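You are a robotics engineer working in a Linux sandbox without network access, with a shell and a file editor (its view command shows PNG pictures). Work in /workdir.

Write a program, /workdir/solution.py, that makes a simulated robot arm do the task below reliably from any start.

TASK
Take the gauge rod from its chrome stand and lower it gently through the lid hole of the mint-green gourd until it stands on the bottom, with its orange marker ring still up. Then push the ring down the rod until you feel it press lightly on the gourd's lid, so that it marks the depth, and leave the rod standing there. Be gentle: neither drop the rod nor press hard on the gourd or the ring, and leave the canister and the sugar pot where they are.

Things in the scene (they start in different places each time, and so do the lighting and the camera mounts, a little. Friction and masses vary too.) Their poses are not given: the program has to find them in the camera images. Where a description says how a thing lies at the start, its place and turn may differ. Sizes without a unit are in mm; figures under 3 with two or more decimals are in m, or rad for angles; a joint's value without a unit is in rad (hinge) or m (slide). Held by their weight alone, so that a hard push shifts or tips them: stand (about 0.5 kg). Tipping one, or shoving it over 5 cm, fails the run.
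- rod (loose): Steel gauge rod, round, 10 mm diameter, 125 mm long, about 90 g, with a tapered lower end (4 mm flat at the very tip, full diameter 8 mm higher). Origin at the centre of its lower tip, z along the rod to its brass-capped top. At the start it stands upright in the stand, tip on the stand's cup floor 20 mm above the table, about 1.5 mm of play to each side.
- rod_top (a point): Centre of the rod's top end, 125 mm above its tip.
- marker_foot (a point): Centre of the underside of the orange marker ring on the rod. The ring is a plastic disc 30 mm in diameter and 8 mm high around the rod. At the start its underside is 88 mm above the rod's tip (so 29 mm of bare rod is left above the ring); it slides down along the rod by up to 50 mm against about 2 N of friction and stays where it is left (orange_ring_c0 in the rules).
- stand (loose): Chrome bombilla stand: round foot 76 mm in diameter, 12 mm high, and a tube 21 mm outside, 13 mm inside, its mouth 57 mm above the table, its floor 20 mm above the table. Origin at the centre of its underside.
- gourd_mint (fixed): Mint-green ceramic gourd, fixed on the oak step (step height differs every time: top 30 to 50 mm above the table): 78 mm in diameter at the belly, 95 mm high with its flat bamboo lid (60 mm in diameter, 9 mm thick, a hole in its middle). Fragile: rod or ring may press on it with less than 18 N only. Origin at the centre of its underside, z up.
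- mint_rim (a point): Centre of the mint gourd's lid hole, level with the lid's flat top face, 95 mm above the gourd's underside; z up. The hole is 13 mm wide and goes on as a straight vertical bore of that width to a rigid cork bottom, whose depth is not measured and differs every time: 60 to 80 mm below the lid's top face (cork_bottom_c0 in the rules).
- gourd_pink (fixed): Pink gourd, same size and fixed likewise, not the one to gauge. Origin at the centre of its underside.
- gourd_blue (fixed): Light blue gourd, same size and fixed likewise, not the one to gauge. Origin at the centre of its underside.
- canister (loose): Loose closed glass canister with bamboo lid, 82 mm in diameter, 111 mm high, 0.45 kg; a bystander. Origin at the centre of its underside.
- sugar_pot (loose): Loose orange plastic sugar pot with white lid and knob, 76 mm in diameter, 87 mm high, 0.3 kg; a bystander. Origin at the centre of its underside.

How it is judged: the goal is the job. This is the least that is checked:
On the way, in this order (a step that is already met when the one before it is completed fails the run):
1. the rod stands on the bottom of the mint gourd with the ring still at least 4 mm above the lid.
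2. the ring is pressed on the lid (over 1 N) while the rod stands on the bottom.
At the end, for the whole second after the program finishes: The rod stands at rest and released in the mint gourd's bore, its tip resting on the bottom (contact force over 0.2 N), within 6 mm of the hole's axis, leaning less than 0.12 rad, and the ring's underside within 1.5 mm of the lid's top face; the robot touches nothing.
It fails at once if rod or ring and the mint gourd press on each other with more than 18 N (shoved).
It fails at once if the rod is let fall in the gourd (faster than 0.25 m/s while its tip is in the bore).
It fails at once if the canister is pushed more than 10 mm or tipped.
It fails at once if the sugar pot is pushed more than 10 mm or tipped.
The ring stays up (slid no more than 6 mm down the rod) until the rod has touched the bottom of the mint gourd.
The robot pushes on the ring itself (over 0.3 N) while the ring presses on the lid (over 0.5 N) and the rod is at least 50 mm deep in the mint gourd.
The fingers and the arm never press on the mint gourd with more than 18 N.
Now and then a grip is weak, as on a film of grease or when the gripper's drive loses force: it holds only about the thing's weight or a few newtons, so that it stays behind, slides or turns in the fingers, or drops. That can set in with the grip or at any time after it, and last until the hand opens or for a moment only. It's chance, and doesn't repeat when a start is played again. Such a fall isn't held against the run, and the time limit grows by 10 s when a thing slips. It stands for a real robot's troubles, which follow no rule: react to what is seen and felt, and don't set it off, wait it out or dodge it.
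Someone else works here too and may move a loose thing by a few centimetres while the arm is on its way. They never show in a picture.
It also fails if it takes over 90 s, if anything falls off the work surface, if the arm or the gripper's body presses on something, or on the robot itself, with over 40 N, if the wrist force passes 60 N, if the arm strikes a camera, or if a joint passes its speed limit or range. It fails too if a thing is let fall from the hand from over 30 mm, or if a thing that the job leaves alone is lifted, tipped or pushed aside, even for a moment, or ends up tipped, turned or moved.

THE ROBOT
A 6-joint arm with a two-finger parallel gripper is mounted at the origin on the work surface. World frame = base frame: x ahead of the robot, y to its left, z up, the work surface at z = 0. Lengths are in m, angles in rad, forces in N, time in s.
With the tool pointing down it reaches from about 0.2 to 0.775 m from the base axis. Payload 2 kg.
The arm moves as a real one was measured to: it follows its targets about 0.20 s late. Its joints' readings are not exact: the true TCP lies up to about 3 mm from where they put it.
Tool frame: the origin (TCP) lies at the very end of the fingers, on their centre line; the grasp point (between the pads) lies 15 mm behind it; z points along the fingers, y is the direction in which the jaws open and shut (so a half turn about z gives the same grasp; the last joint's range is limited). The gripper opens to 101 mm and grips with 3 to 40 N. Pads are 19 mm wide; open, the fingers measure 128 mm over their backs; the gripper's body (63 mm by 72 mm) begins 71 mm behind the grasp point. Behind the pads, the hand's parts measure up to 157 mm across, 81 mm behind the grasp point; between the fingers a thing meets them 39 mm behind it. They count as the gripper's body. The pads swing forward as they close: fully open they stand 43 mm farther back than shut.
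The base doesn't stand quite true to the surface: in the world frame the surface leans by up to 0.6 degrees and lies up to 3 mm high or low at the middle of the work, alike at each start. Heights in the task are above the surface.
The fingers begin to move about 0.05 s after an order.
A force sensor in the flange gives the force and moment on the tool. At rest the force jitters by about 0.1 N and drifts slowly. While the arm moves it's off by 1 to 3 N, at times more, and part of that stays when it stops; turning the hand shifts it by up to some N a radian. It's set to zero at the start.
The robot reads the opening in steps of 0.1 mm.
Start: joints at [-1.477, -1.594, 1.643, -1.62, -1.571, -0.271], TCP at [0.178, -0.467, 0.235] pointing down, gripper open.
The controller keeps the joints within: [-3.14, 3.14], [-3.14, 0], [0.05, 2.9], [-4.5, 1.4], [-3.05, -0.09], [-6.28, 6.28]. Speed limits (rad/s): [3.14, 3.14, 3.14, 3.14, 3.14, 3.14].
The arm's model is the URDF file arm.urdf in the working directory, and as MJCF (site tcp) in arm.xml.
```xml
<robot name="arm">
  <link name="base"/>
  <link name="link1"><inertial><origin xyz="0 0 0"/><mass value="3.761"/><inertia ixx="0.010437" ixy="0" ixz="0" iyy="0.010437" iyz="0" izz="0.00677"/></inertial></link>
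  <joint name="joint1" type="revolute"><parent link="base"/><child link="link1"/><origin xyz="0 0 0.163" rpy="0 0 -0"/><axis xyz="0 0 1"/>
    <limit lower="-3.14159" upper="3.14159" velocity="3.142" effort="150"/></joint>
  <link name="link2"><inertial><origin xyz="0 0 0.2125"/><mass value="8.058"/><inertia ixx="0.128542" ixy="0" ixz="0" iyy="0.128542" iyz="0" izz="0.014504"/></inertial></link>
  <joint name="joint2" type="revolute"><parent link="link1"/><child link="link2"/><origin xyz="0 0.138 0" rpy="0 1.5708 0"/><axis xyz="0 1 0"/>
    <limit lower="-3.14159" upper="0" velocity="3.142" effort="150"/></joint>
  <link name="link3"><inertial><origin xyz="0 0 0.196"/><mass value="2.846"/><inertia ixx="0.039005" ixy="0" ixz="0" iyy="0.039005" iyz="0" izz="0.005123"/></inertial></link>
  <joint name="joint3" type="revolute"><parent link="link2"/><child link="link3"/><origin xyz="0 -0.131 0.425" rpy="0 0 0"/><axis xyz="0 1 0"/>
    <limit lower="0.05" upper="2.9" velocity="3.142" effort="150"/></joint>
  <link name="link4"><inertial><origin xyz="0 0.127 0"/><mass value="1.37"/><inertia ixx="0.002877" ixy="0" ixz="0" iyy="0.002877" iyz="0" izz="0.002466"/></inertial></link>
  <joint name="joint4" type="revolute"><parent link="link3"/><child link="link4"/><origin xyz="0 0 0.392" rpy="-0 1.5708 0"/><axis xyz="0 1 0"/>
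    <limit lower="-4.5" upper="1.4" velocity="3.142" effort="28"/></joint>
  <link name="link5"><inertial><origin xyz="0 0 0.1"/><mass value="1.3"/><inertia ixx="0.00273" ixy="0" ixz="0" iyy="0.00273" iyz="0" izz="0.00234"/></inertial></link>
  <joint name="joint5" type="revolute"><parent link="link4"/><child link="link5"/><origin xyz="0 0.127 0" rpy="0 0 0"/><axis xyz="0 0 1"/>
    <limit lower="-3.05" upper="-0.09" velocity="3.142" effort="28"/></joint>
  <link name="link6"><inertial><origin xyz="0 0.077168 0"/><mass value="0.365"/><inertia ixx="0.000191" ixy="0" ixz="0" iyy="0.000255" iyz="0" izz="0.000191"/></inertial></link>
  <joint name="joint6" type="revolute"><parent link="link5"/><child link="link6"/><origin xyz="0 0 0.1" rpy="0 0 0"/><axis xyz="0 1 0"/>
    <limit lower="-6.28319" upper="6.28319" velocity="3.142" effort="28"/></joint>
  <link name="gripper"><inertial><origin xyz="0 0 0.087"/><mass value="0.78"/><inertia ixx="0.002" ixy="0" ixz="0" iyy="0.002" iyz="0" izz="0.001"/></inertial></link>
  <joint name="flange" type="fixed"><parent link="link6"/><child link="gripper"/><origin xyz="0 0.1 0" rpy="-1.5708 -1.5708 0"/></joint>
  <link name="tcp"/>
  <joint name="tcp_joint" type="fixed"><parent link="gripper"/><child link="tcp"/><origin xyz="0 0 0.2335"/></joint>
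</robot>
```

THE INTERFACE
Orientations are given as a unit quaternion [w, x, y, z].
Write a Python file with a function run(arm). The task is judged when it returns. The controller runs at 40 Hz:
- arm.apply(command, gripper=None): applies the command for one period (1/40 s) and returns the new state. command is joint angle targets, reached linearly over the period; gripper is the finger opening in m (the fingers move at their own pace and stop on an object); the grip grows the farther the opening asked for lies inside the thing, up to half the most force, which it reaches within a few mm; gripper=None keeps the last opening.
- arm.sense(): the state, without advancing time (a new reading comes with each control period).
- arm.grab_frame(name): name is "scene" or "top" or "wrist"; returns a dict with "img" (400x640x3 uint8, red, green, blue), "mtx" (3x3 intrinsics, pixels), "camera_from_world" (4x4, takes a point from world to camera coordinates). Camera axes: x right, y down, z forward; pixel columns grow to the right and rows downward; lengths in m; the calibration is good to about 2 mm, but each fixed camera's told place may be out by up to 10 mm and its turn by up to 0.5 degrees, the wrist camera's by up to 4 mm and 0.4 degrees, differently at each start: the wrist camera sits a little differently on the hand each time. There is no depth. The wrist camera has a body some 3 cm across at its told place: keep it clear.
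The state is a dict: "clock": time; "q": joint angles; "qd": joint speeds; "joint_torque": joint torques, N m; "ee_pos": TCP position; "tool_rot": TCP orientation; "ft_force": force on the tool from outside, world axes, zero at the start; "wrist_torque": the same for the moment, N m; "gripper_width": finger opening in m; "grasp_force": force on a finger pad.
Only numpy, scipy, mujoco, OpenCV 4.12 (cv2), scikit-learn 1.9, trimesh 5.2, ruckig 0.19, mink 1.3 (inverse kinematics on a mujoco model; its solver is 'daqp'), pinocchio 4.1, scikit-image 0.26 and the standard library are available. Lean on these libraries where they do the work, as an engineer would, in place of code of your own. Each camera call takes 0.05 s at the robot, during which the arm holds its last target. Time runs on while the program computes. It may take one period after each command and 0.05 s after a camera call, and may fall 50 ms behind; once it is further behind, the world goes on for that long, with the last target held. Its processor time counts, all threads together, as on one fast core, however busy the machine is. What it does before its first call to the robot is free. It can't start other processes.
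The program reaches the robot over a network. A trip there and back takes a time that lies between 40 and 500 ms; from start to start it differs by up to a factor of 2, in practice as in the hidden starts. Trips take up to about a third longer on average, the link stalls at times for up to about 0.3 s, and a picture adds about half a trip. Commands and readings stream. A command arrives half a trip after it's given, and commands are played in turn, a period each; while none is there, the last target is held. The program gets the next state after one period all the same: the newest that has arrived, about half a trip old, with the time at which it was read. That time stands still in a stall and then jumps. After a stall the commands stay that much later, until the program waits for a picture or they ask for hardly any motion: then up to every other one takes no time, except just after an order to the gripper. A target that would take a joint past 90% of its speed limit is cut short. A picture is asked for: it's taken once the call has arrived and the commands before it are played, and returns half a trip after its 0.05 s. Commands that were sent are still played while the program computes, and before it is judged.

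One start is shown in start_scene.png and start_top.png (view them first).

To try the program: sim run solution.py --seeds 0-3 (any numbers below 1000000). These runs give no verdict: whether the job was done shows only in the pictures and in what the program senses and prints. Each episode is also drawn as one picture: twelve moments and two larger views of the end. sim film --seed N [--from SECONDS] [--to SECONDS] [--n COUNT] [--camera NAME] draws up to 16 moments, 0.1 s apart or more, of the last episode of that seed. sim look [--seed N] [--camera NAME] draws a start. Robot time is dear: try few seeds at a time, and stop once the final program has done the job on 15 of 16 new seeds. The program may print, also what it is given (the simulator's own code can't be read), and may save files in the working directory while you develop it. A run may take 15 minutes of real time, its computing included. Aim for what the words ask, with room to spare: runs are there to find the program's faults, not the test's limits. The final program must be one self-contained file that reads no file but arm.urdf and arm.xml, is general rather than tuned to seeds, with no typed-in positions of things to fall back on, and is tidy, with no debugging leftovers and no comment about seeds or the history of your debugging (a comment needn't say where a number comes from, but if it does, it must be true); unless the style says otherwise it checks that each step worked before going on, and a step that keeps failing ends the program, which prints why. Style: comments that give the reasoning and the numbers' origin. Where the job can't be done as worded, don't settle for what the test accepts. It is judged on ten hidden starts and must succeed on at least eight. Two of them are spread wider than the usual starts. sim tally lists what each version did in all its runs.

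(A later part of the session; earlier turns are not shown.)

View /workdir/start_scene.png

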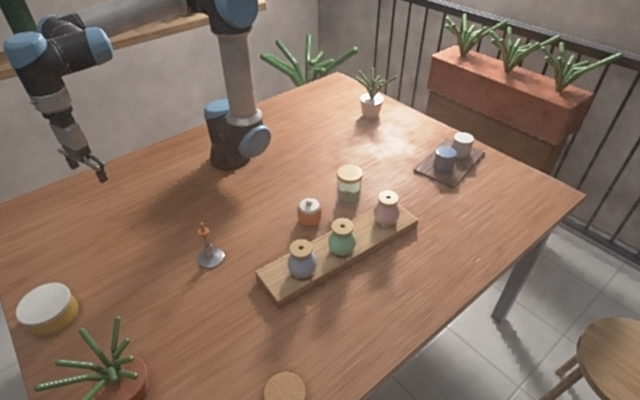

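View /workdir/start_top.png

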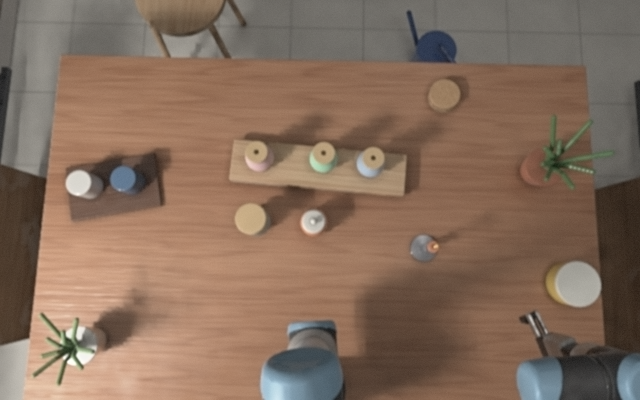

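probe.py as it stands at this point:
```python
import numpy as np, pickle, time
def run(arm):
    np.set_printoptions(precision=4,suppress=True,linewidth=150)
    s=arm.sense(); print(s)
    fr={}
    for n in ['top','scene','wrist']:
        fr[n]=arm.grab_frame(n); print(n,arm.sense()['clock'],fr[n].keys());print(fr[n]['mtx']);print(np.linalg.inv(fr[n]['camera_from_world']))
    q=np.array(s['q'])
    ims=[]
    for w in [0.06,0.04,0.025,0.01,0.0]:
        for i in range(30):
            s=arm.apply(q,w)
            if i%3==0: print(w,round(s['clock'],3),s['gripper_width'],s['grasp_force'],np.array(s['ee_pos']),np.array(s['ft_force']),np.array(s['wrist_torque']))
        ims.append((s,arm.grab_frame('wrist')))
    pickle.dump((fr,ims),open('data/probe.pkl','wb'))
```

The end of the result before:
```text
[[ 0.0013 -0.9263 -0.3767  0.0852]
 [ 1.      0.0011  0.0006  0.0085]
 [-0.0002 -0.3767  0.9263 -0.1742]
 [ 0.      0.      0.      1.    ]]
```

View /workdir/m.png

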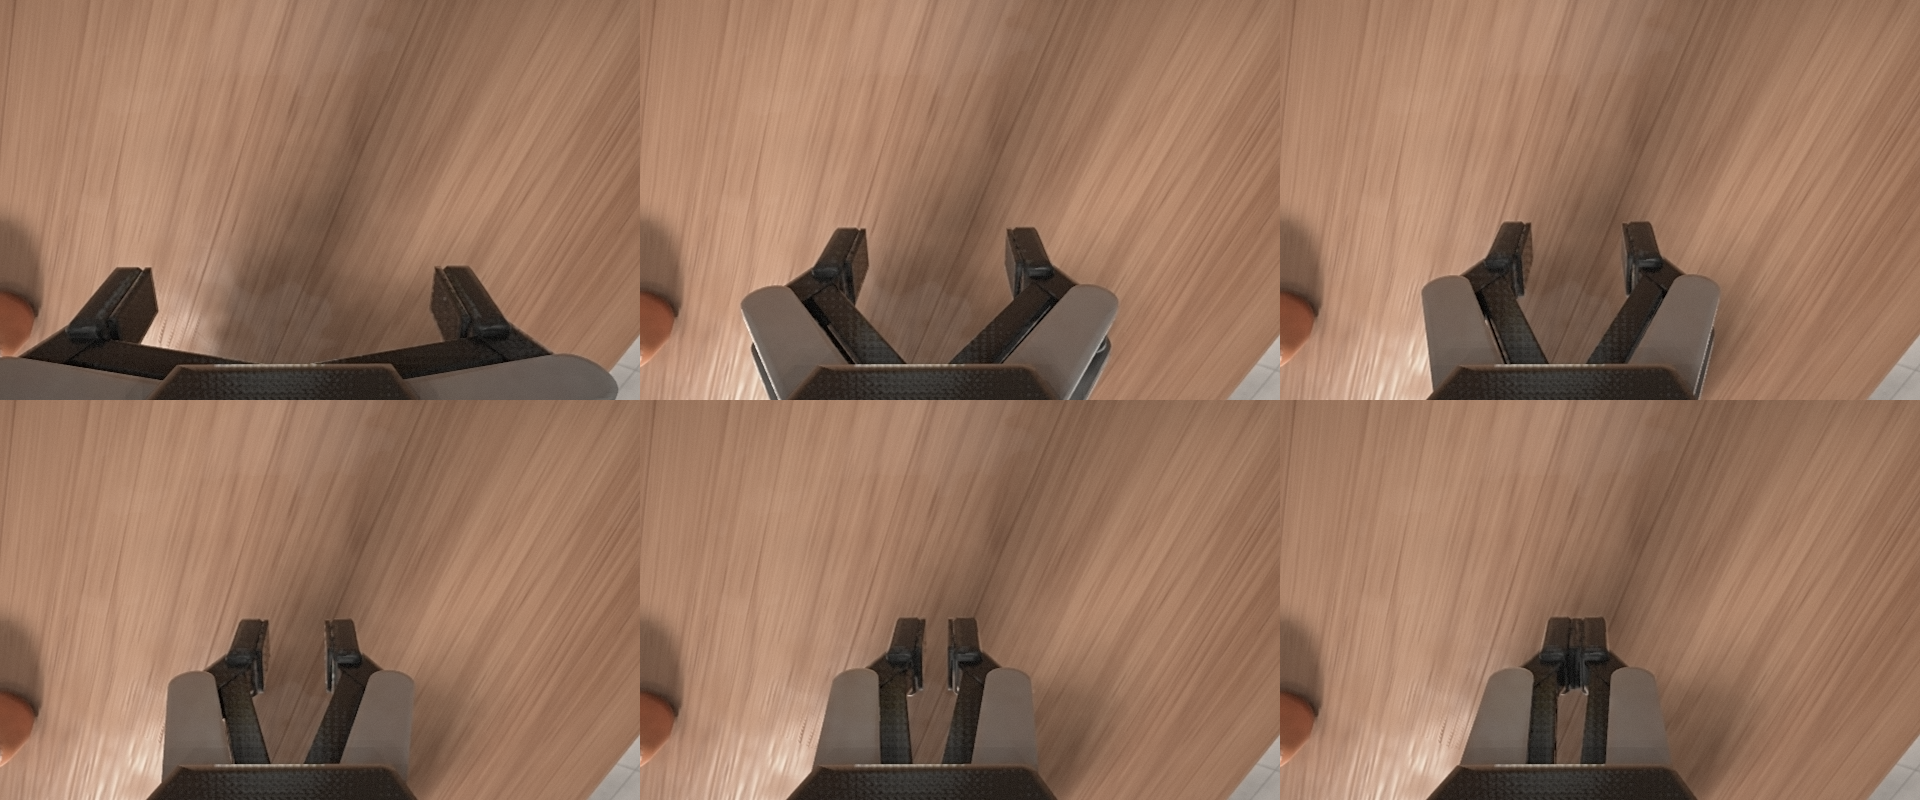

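```bash
cd /workdir; python -c "
import cv2,numpy as np
rows=[]
for s in [1,6,10,22]:
  t=cv2.imread(f'looks/top_{s}.png')[120:280,190:470]; c=cv2.imread(f'looks/scene_{s}.png')[140:300,170:450]
  r=[]
  for im in (t,c):
    h=cv2.cvtColor(im,cv2.COLOR_BGR2HSV)
    r+= [im,cv2.cvtColor(h[...,1],cv2.COLOR_GRAY2BGR)]
  rows.append(np.hstack(r))
cv2.imwrite('m.png',cv2.resize(np.vstack(rows),None,fx=1.75,fy=1.75,interpolation=cv2.INTER_CUBIC))"
```

View /workdir/m.png

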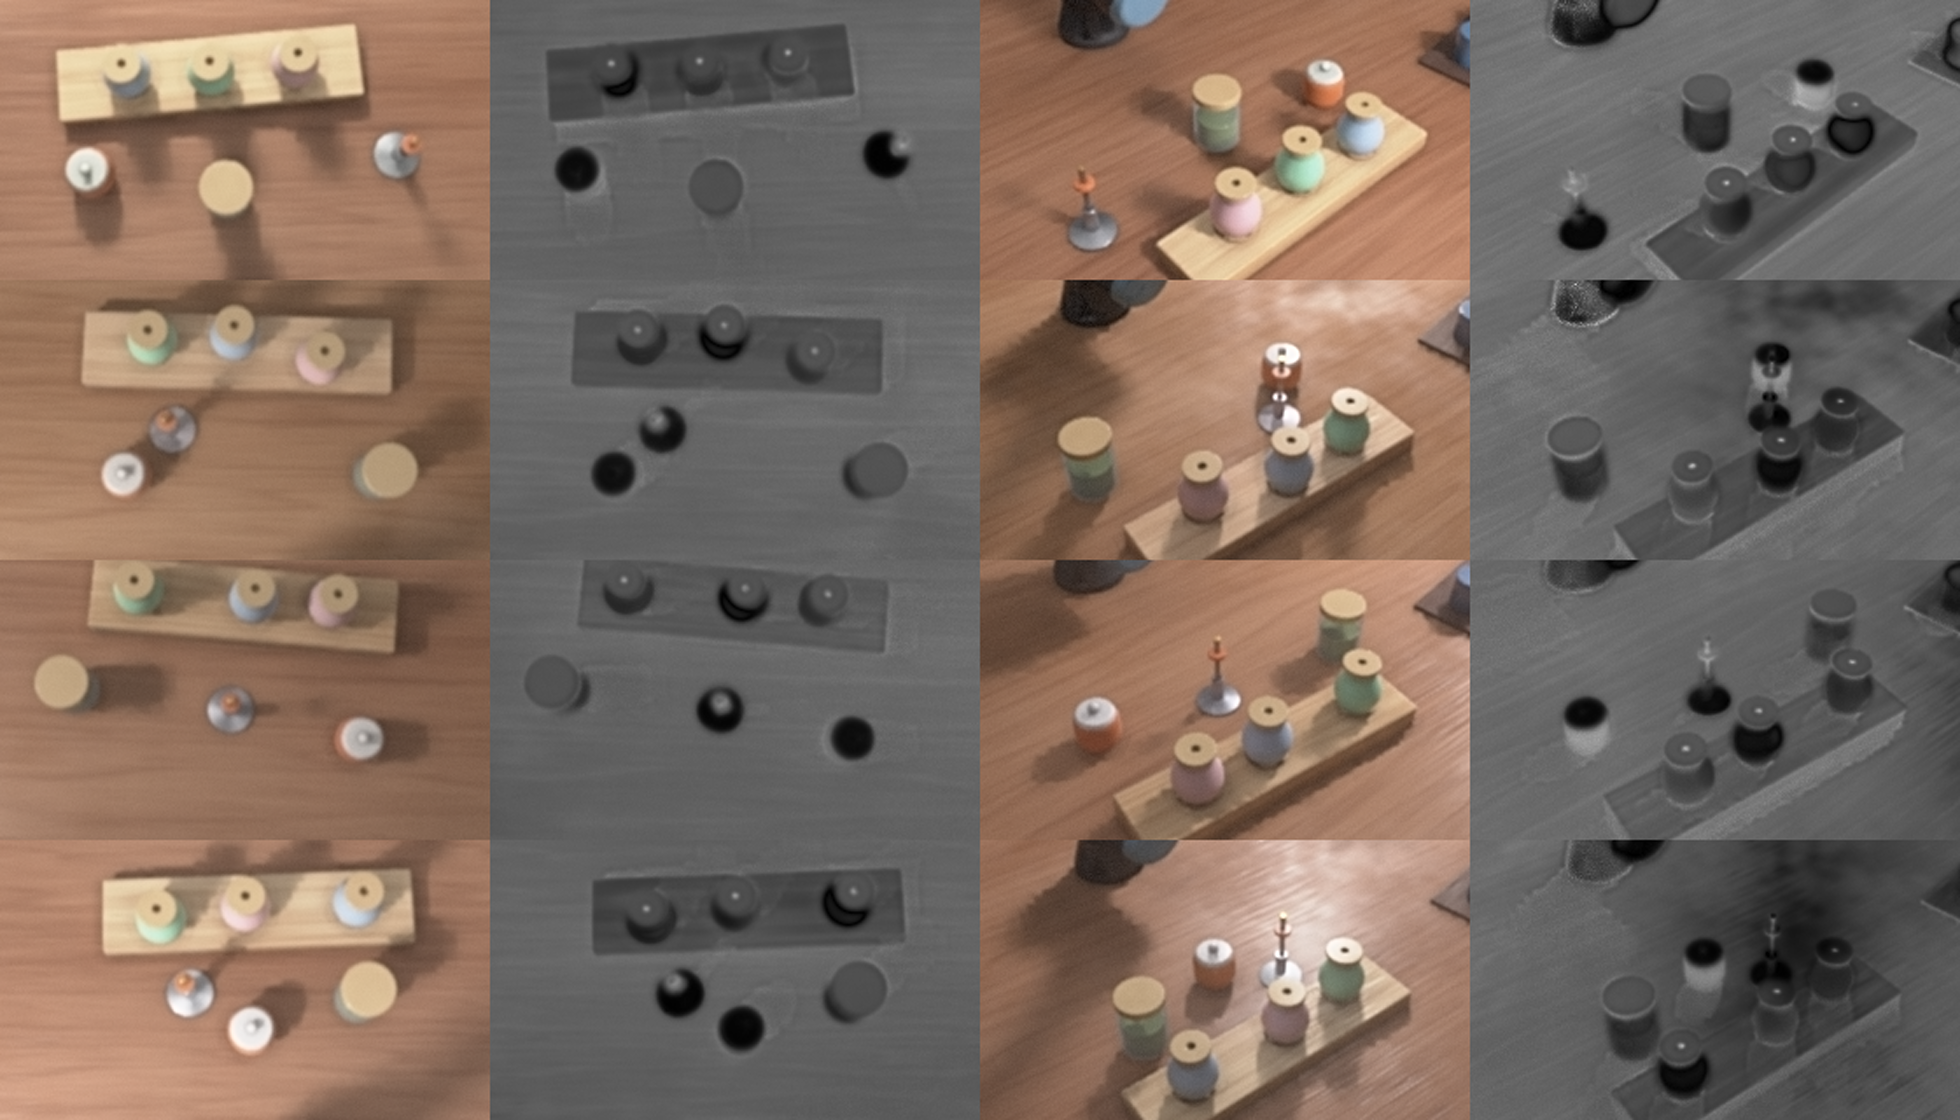

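```bash
cd /workdir; cat > base.py <<'E'
import numpy as np, cv2, mujoco, pickle, os, time
from scipy.spatial.transform import Rotation, Slerp
DT=1/40
def project(f,p):
    T=f['camera_from_world']; c=np.asarray(p)@T[:3,:3].T+T[:3,3]; u=c@f['mtx'].T
    return u[...,:2]/u[...,2:]
def on_plane(f,uv,z):
    T=np.linalg.inv(f['camera_from_world']); uv=np.asarray(uv,float)
    d=np.concatenate([uv,np.ones(uv.shape[:-1]+(1,))],-1)@np.linalg.inv(f['mtx']).T@T[:3,:3].T
    return T[:3,3]+d*((z-T[2,3])/d[...,2:])
def sample(im,uv):
    uv=np.asarray(uv,np.float32); sh=uv.shape[:-1]; m=uv.reshape(-1,sh[-1],2)
    return cv2.remap(im,m,None,cv2.INTER_LINEAR,borderMode=cv2.BORDER_REPLICATE).reshape(sh+im.shape[2:])
def circle(r,n):
    a=np.arange(n)*2*np.pi/n; return r*np.c_[np.cos(a),np.sin(a),0*a]
def grid(step):
    g=np.stack(np.meshgrid(np.arange(0.15,0.8,step),np.arange(-0.5,0.5,step),[0.]),-1).reshape(-1,3)
    r=np.hypot(g[:,0],g[:,1]); return g[(r>0.25)&(r<0.78)]
def coarse(f):
    im=f['img'].astype(np.float32)+1
    r,g,b=np.moveaxis(im,2,0)
    warm=(r-b)/(r+b); w0=np.median(warm[100:300,150:500]); warm/=w0
    G=grid(0.005)[:,None]
    def at(im,off): return sample(im,project(f,G+off))
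    grey=np.clip(1.6-2*np.abs(warm),0,1)
    foot=np.sort(at(grey,circle(0.028,12)+[0,0,0.008]),1)[:,3:].mean(1)
    around=np.median(at(grey,circle(0.05,12)),1)
    ring=np.clip(at(warm,circle(0.007,6)+[0,0,0.116]).mean(1),0,1.3)
    s=(foot-around)*ring
    i=np.argmax(s); far=np.linalg.norm(G[:,0]-G[i],axis=1)>0.05
    green=np.clip(((g-np.maximum(r,b))/g+0.02)/0.06,0,1)
    belly=np.sort(at(green,circle(0.031,16)+[0,0,0.075]),1)[:,10:].mean(1)
    lid=at(green,circle(0.018,8)+[0,0,0.135]).mean(1)
    out=at(green,circle(0.055,16)+[0,0,0.075]).mean(1)
    lum=im.sum(2)
    hole=1-at(lum,np.array([[0,0,0.135]]))[:,0]/at(lum,circle(0.018,8)+[0,0,0.135]).min(1)
    m=(belly-lid-2*out).clip(0)*hole.clip(0,0.4)/0.4
    j=np.argmax(m); far2=np.linalg.norm(G[:,0]-G[j],axis=1)>0.05
    return G[i,0],G[j,0],(s[i],s[far].max(),m[j],m[far2].max())
def down(yaw):
    c,s=np.cos(yaw),np.sin(yaw); return np.array([[c,s,0],[s,-c,0],[0,0,-1.]])
class Robot:
    def __init__(s,arm):
        s.m=mujoco.MjModel.from_xml_path('arm.xml'); s.d=mujoco.MjData(s.m); s.arm=arm
        s.state=arm.sense(); s.q=np.array(s.state['q']); s.p,s.R=s.fk(s.q); s.log=[]; s.w=None;s.pics=[]
    def fk(s,q):
        s.d.qpos[:]=q; mujoco.mj_kinematics(s.m,s.d); return s.d.site_xpos[0].copy(),s.d.site_xmat[0].reshape(3,3).copy()
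    def ik(s,p,R):
        q=s.q.copy(); J=np.zeros((6,6))
        for _ in range(10):
            a,B=s.fk(q); e=np.r_[p-a,Rotation.from_matrix(R@B.T).as_rotvec()]
            if np.abs(e).max()<1e-6: break
            mujoco.mj_comPos(s.m,s.d); mujoco.mj_jacSite(s.m,s.d,J[:3],J[3:],0); q+=np.linalg.solve(J,e)
        return q
    def step(s,p=None,R=None):
        if p is not None:
            s.p=np.array(p,float); s.R=s.R if R is None else R; s.q=s.ik(s.p,s.R)
        s.state=s.arm.apply(s.q,s.w); t=s.state
        s.log.append(np.r_[t['clock'],s.p,t['ee_pos'],t['ft_force'],t['wrist_torque'],s.w or 0,t['gripper_width'],t['grasp_force']])
    def move(s,p,R=None,v=0.3):
        p0=s.p.copy(); R0=s.R; R=R0 if R is None else R; rv=Rotation.from_matrix(R@R0.T).as_rotvec(); d=np.linalg.norm(p-p0)
        T=max(1.875*d/v,np.sqrt(5.8*d/1.0),1.875*np.linalg.norm(rv)/1.5,0.2); n=int(T/DT)+1
        for i in range(1,n+1):
            u=i/n; u=u**3*(10-15*u+6*u*u); s.step(p0+u*(p-p0),Rotation.from_rotvec(u*rv).as_matrix()@R0)
    def wait(s,t):
        for _ in range(int(t/DT)): s.step()
    def look(s,n='wrist',tag=''):
        f=s.arm.grab_frame(n); f['tag']=tag; f['p']=s.p.copy(); f['R']=s.R.copy(); f['state']=s.arm.sense(); s.pics.append(f); return f
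E
python -c "
from base import *
fr,_=pickle.load(open('data/probe.pkl','rb'))
f=fr['top'];ims=[]
for s in range(24):
  f['img']=cv2.imread(f'looks/top_{s}.png')[:,:,::-1].copy()
  t=time.time();a,b,sc=coarse(f);print(s,a[:2].round(3),b[:2].round(3),np.round(sc,2),round(time.time()-t,2))
  im=f['img'][:,:,::-1].copy()
  for p,z in((a,.116),(b,.135)): cv2.drawMarker(im,tuple(project(f,p+[0,0,z]).round().astype(int)),(255,0,0),0,10)
  ims.append(im[90:330,170:490])
cv2.imwrite('m.png',np.vstack([np.hstack(ims[i*6:i*6+6]) for i in range(4)]))"

```

View /workdir/m.png

```text
0 [0.43 0.23] [0.67 0.11] [1.13 0.82 1.   0.05] 0.26
1 [ 0.49  -0.275] [0.615 0.025] [1.3  0.74 1.   0.15] 0.25
2 [ 0.405 -0.29 ] [0.63 0.13] [1.18 0.75 1.   0.06] 0.2
3 [0.465 0.01 ] [ 0.625 -0.2  ] [1.3  0.9  1.   0.16] 0.2
4 [0.52  0.055] [ 0.67  -0.095] [1.27 0.89 1.   0.13] 0.21
5 [0.38  0.265] [0.64 0.19] [1.3  0.93 1.   0.07] 0.21
6 [0.505 0.095] [0.635 0.12 ] [1.12 0.68 1.   0.04] 0.2
7 [0.48  0.085] [ 0.615 -0.15 ] [1.29 0.87 1.   0.1 ] 0.2
8 [0.365 0.31 ] [0.61  0.185] [1.3  0.85 1.   0.07] 0.2
9 [0.405 0.185] [ 0.645 -0.005] [1.23 0.92 1.   0.03] 0.19
10 [ 0.5   -0.005] [0.68 0.14] [1.18 0.8  1.   0.02] 0.22
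11 [ 0.44  -0.025] [ 0.605 -0.18 ] [1.11 0.82 1.   0.07] 0.23
12 [ 0.435 -0.095] [0.61 0.02] [1.19 0.84 1.   0.08] 0.2
13 [0.515 0.25 ] [0.64  0.035] [1.25 0.88 1.   0.13] 0.22
14 [ 0.475 -0.12 ] [0.655 0.135] [1.29 0.94 1.   0.07] 0.21
15 [0.45 0.2 ] [0.665 0.165] [1.19 0.86 0.97 0.07] 0.21
16 [ 0.495 -0.325] [ 0.62  -0.045] [1.29 0.7  1.   0.1 ] 0.21
17 [0.51  0.175] [ 0.625 -0.185] [1.3  0.92 1.   0.04] 0.23
18 [0.425 0.25 ] [ 0.645 -0.145] [1.3  0.89 1.   0.07] 0.27
19 [0.37 0.3 ] [0.61  0.045] [1.15 0.76 1.   0.12] 0.24
20 [0.42 0.28] [0.64  0.145] [1.3  0.89 1.   0.03] 0.24
21 [0.425 0.11 ] [ 0.64  -0.145] [1.16 0.8  1.   0.03] 0.23
22 [0.5   0.065] [0.605 0.105] [1.27 0.83 1.   0.05] 0.21
23 [ 0.435 -0.275] [ 0.62 -0.15] [1.3  0.9  1.   0.12] 0.25
```

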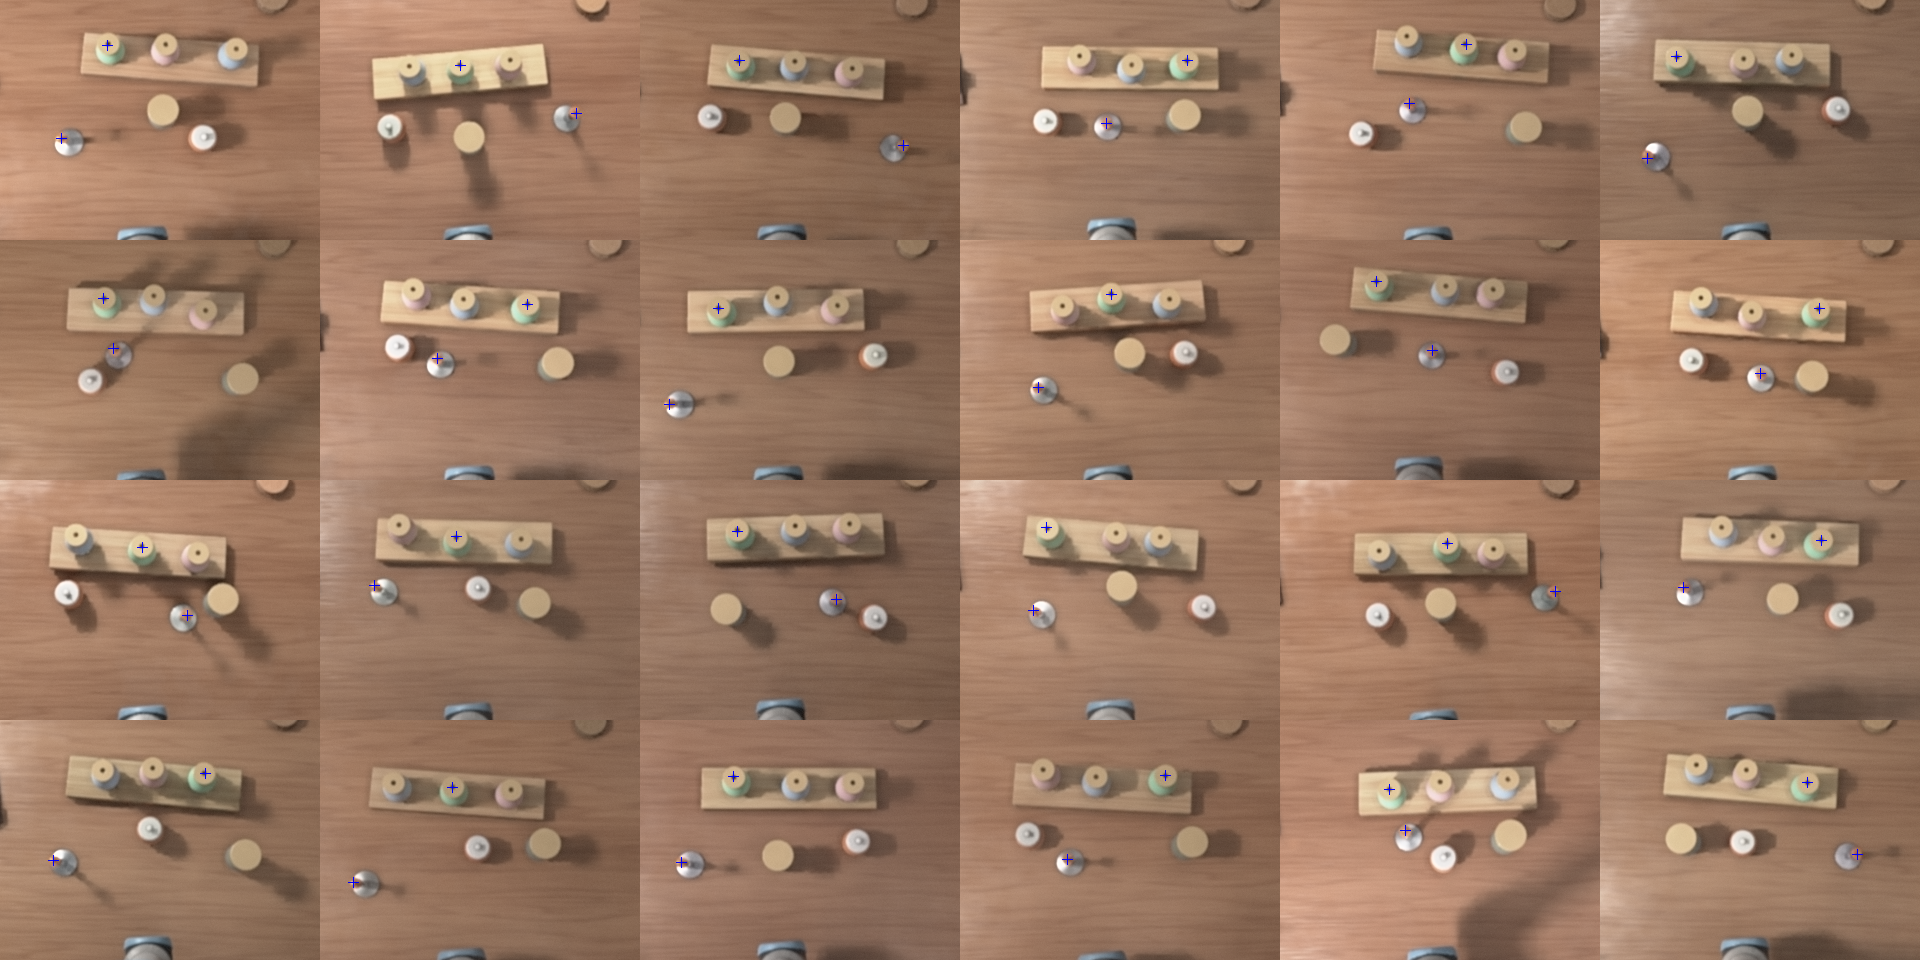

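```bash
cd /workdir; cat > p2.py <<'E'
def run(arm):
    np.set_printoptions(precision=4,suppress=True,linewidth=150)
    r=Robot(arm); a,b,sc=coarse(r.look('top')); print(a,b,sc)
    r.w=0.045
    for off,yaw in [((-0.06,0.05,0.21),0),((-0.06,-0.05,0.21),0),((0,0,0.25),0),((0,0,0.18),0),((-0.02,0,0.2),1.2),((-0.02,0,0.2),-1.2)]:
        r.move(b+off,down(yaw),0.5); r.wait(0.3); r.look(tag='lid')
    r.move(b+[0,0,0.22],down(0))
    for off,yaw in [((0,0,0.22),0),((-0.06,0.05,0.18),0),((-0.06,-0.05,0.18),0),((-0.03,0,0.17),0),((0,0,0.165),0),((-0.02,0,0.18),1.2),((-0.02,0,0.18),-1.2)]:
        r.move(a+off,down(yaw),0.5); r.wait(0.3); r.look(tag='ring')
    r.wait(1)
    pickle.dump((a,b,r.pics,np.array(r.log)),open('data/p2_%d.pkl'%(a[1]*1000),'wb'))
E
cat base.py p2.py > probe.py; sim run probe.py --seeds 0,22; ls data
python -c "
import pickle,glob,cv2,numpy as np
rows=[]
for fn in sorted(glob.glob('data/p2_*')):
  a,b,P,L=pickle.load(open(fn,'rb')); I=[P[i]['img'] for i in (1,3,4,7,10,11)]
  rows+=[np.hstack(I[:3]),np.hstack(I[3:])]
  np.set_printoptions(precision=4,suppress=True,linewidth=150)
  for f in P[1:]: print(round(f['state']['clock'],2),(np.linalg.inv(f['camera_from_world'])[:3,3]-f['p'])@f['R'],f['state']['ee_pos']-f['p'],f['state']['ft_force'])
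  print(L[-1])
cv2.imwrite('m.png',np.vstack(rows)[:,:,::-1])"
```

View /workdir/m.png

```text
seed 0: ran (32.04 s, 0.12 s of it while the program computed)
  peaks (forces smoothed over 0.04 s; joint_speed as a share of its limit): {'wrist_N': 0.99, 'joint_speed': 0.46}
  printed:
    [0.43 0.23 0.  ] [0.67 0.11 0.  ] (np.float32(1.1246213), np.float32(0.83001775), np.float32(1.0), np.float32(0.05224463))
seed 22: ran (30.67 s, 0.12 s of it while the program computed)
  peaks (forces smoothed over 0.04 s; joint_speed as a share of its limit): {'wrist_N': 0.93, 'joint_speed': 0.46}
  printed:
    [0.49  0.085 0.   ] [0.595 0.12  0.   ] (np.float32(1.2765846), np.float32(0.81577116), np.float32(1.0), np.float32(0.05691743))
seed 0 drawn, picture: /workdir/pics/film_3_0.png
seed 22 drawn, picture: /workdir/pics/film_3_22.png
2 run
p2_230.pkl
p2_85.pkl
probe.pkl
4.05 [ 0.085   0.0089 -0.1742] [-0.     -0.0001  0.    ] [-7.9324 -3.5104 -0.4084]
5.58 [ 0.0853  0.0066 -0.1742] [0.     0.0003 0.    ] [-7.4429 -2.8903 -0.5816]
7.04 [ 0.0846  0.0091 -0.1737] [-0.0001 -0.0001 -0.0001] [-8.0041 -3.0544 -0.1675]
8.43 [ 0.0853  0.0085 -0.1752] [-0.     -0.      0.0003] [-7.7244 -3.4504  0.3509]
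10.72 [ 0.0852  0.0089 -0.1741] [0. 0. 0.] [ -6.8637 -11.1722  -0.0074]
14.44 [ 0.0852  0.0084 -0.1742] [-0.  0.  0.] [-0.0012  0.2892 -0.3023]
17.92 [ 0.0868  0.0092 -0.1744] [ 0.0003 -0.0001  0.    ] [-7.4321 -2.771  -0.033 ]
19.33 [ 0.0869  0.0098 -0.1754] [ 0.0004 -0.0003  0.0003] [-7.9845 -3.2314 -0.7384]
20.86 [ 0.0853  0.0071 -0.1743] [0.     0.0002 0.    ] [-7.4075 -3.0187  0.2276]
22.15 [ 0.0845  0.0097 -0.1745] [-0.0002 -0.0003  0.0001] [-8.1356 -3.1072 -0.3122]
23.35 [ 0.084   0.0085 -0.1744] [-0.0002 -0.      0.    ] [-7.8624 -2.7559 -0.1774]
25.63 [ 0.0852  0.0099 -0.1741] [ 0.  0. -0.] [ -6.9686 -11.5228   0.0647]
29.47 [ 0.0853  0.0082 -0.1742] [0. 0. 0.] [0.106  0.2634 0.0072]
[30.4667  0.41    0.23    0.18    0.41    0.23    0.18    0.2535  0.3419 -0.6108  0.0076  0.0095  0.0062  0.045   0.045   0.    ]
3.79 [ 0.085   0.009  -0.1742] [-0.0001 -0.0001  0.    ] [ 1.9113 -0.777  -0.0395]
5.38 [ 0.0853  0.008  -0.1742] [0.     0.0001 0.    ] [1.7794 0.0663 0.2292]
6.78 [ 0.0836  0.0099 -0.1731] [-0.0004 -0.0003 -0.0003] [ 1.2527 -1.1315 -0.0988]
8.09 [ 0.0853  0.0085 -0.1774] [-0.      0.      0.0008] [ 1.0816 -0.6948  0.6492]
10.3 [ 0.0852  0.0088 -0.1742] [ 0.  0. -0.] [ 3.4375  0.4351 -0.2593]
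13.96 [ 0.0852  0.0084 -0.1742] [ 0. -0.  0.] [-0.3313  0.089   0.3218]
16.99 [ 0.0864  0.0082 -0.1744] [0.0003 0.0001 0.    ] [ 1.8785 -0.945  -0.1188]
18.36 [ 0.0863  0.0093 -0.175 ] [ 0.0003 -0.0002  0.0002] [ 2.4592 -0.7135  0.1757]
19.8 [ 0.0854  0.004  -0.1742] [0.     0.0011 0.    ] [ 1.2648 -0.332   0.0036]
21.12 [ 0.0848  0.0092 -0.1743] [-0.0001 -0.0002  0.    ] [ 1.4189 -1.3043  0.0782]
22.18 [ 0.0839  0.0085 -0.1744] [-0.0004 -0.      0.    ] [ 1.012  -0.6826  0.2166]
24.44 [ 0.0852  0.0088 -0.1742] [ 0. -0.  0.] [ 2.7242  0.6817 -0.0318]
28.15 [ 0.0852  0.0084 -0.1742] [ 0. -0.  0.] [-0.0301 -0.3538 -0.4031]
[29.1417  0.47    0.085   0.18    0.47    0.085   0.18    0.2767  0.0104 -0.4568  0.0018  0.0186 -0.0008  0.045   0.045   0.    ]
```

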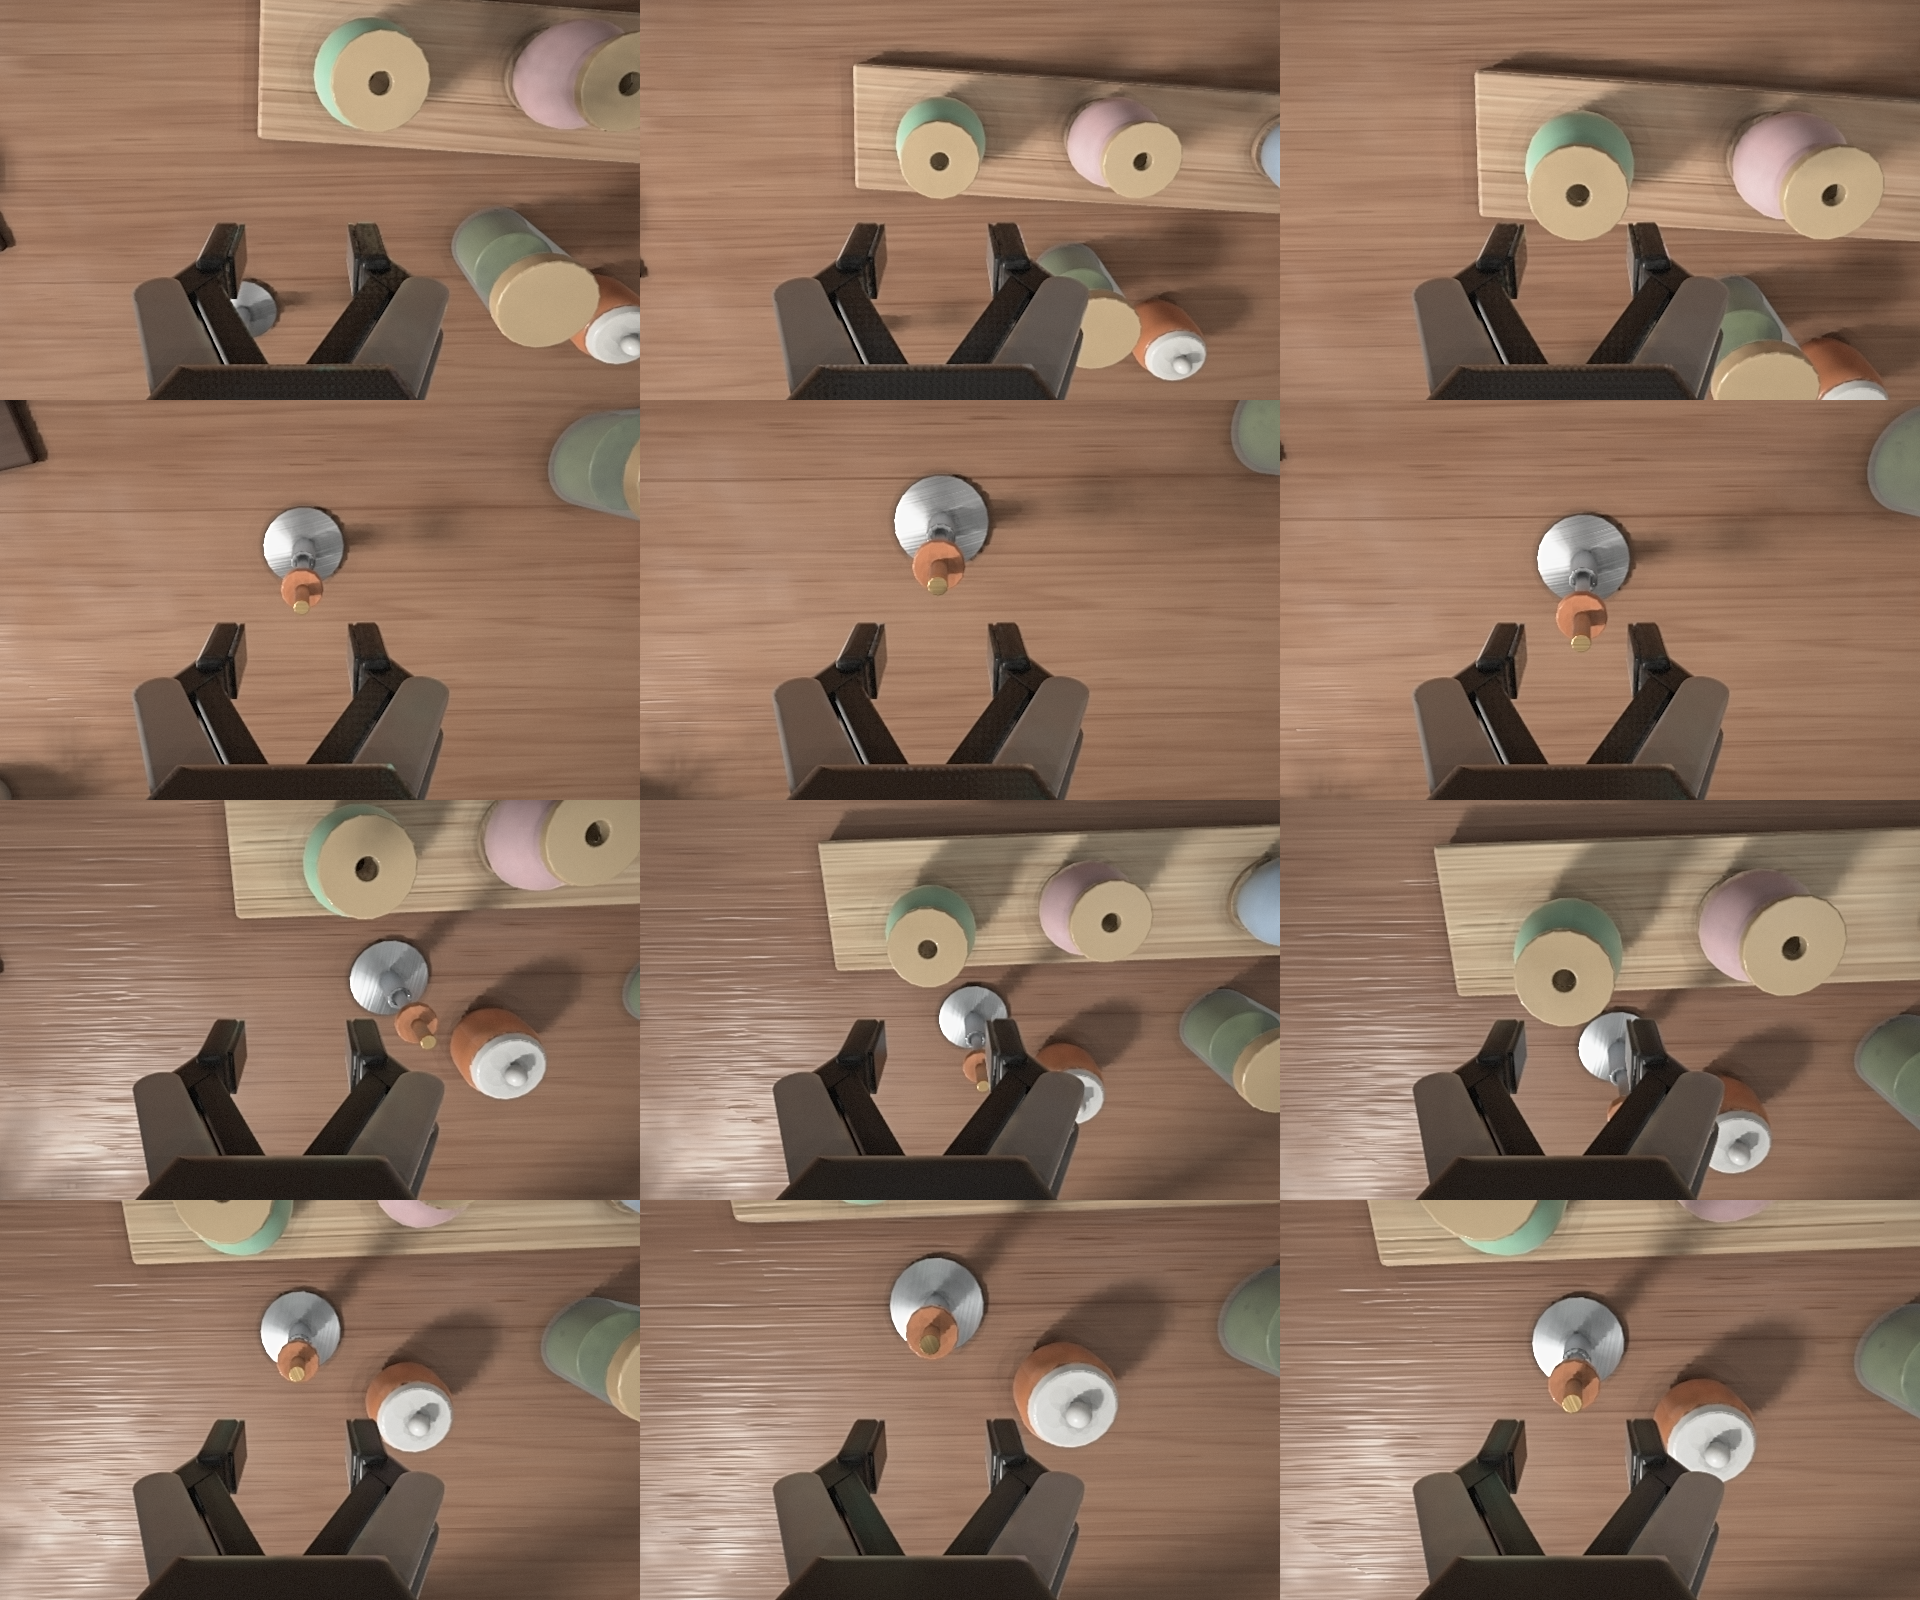

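```bash
cd /workdir; python -c "
import pickle,glob,cv2,numpy as np
rows=[]
for fn in sorted(glob.glob('data/p2_*')):
  a,b,P,L=pickle.load(open(fn,'rb'))
  rows.append(np.hstack([P[11]['img'][140:300,200:390],P[4]['img'][110:270,220:380]]))
cv2.imwrite('m.png',cv2.resize(np.vstack(rows)[:,:,::-1],None,fx=5,fy=5,interpolation=cv2.INTER_CUBIC))"
```

View /workdir/m.png

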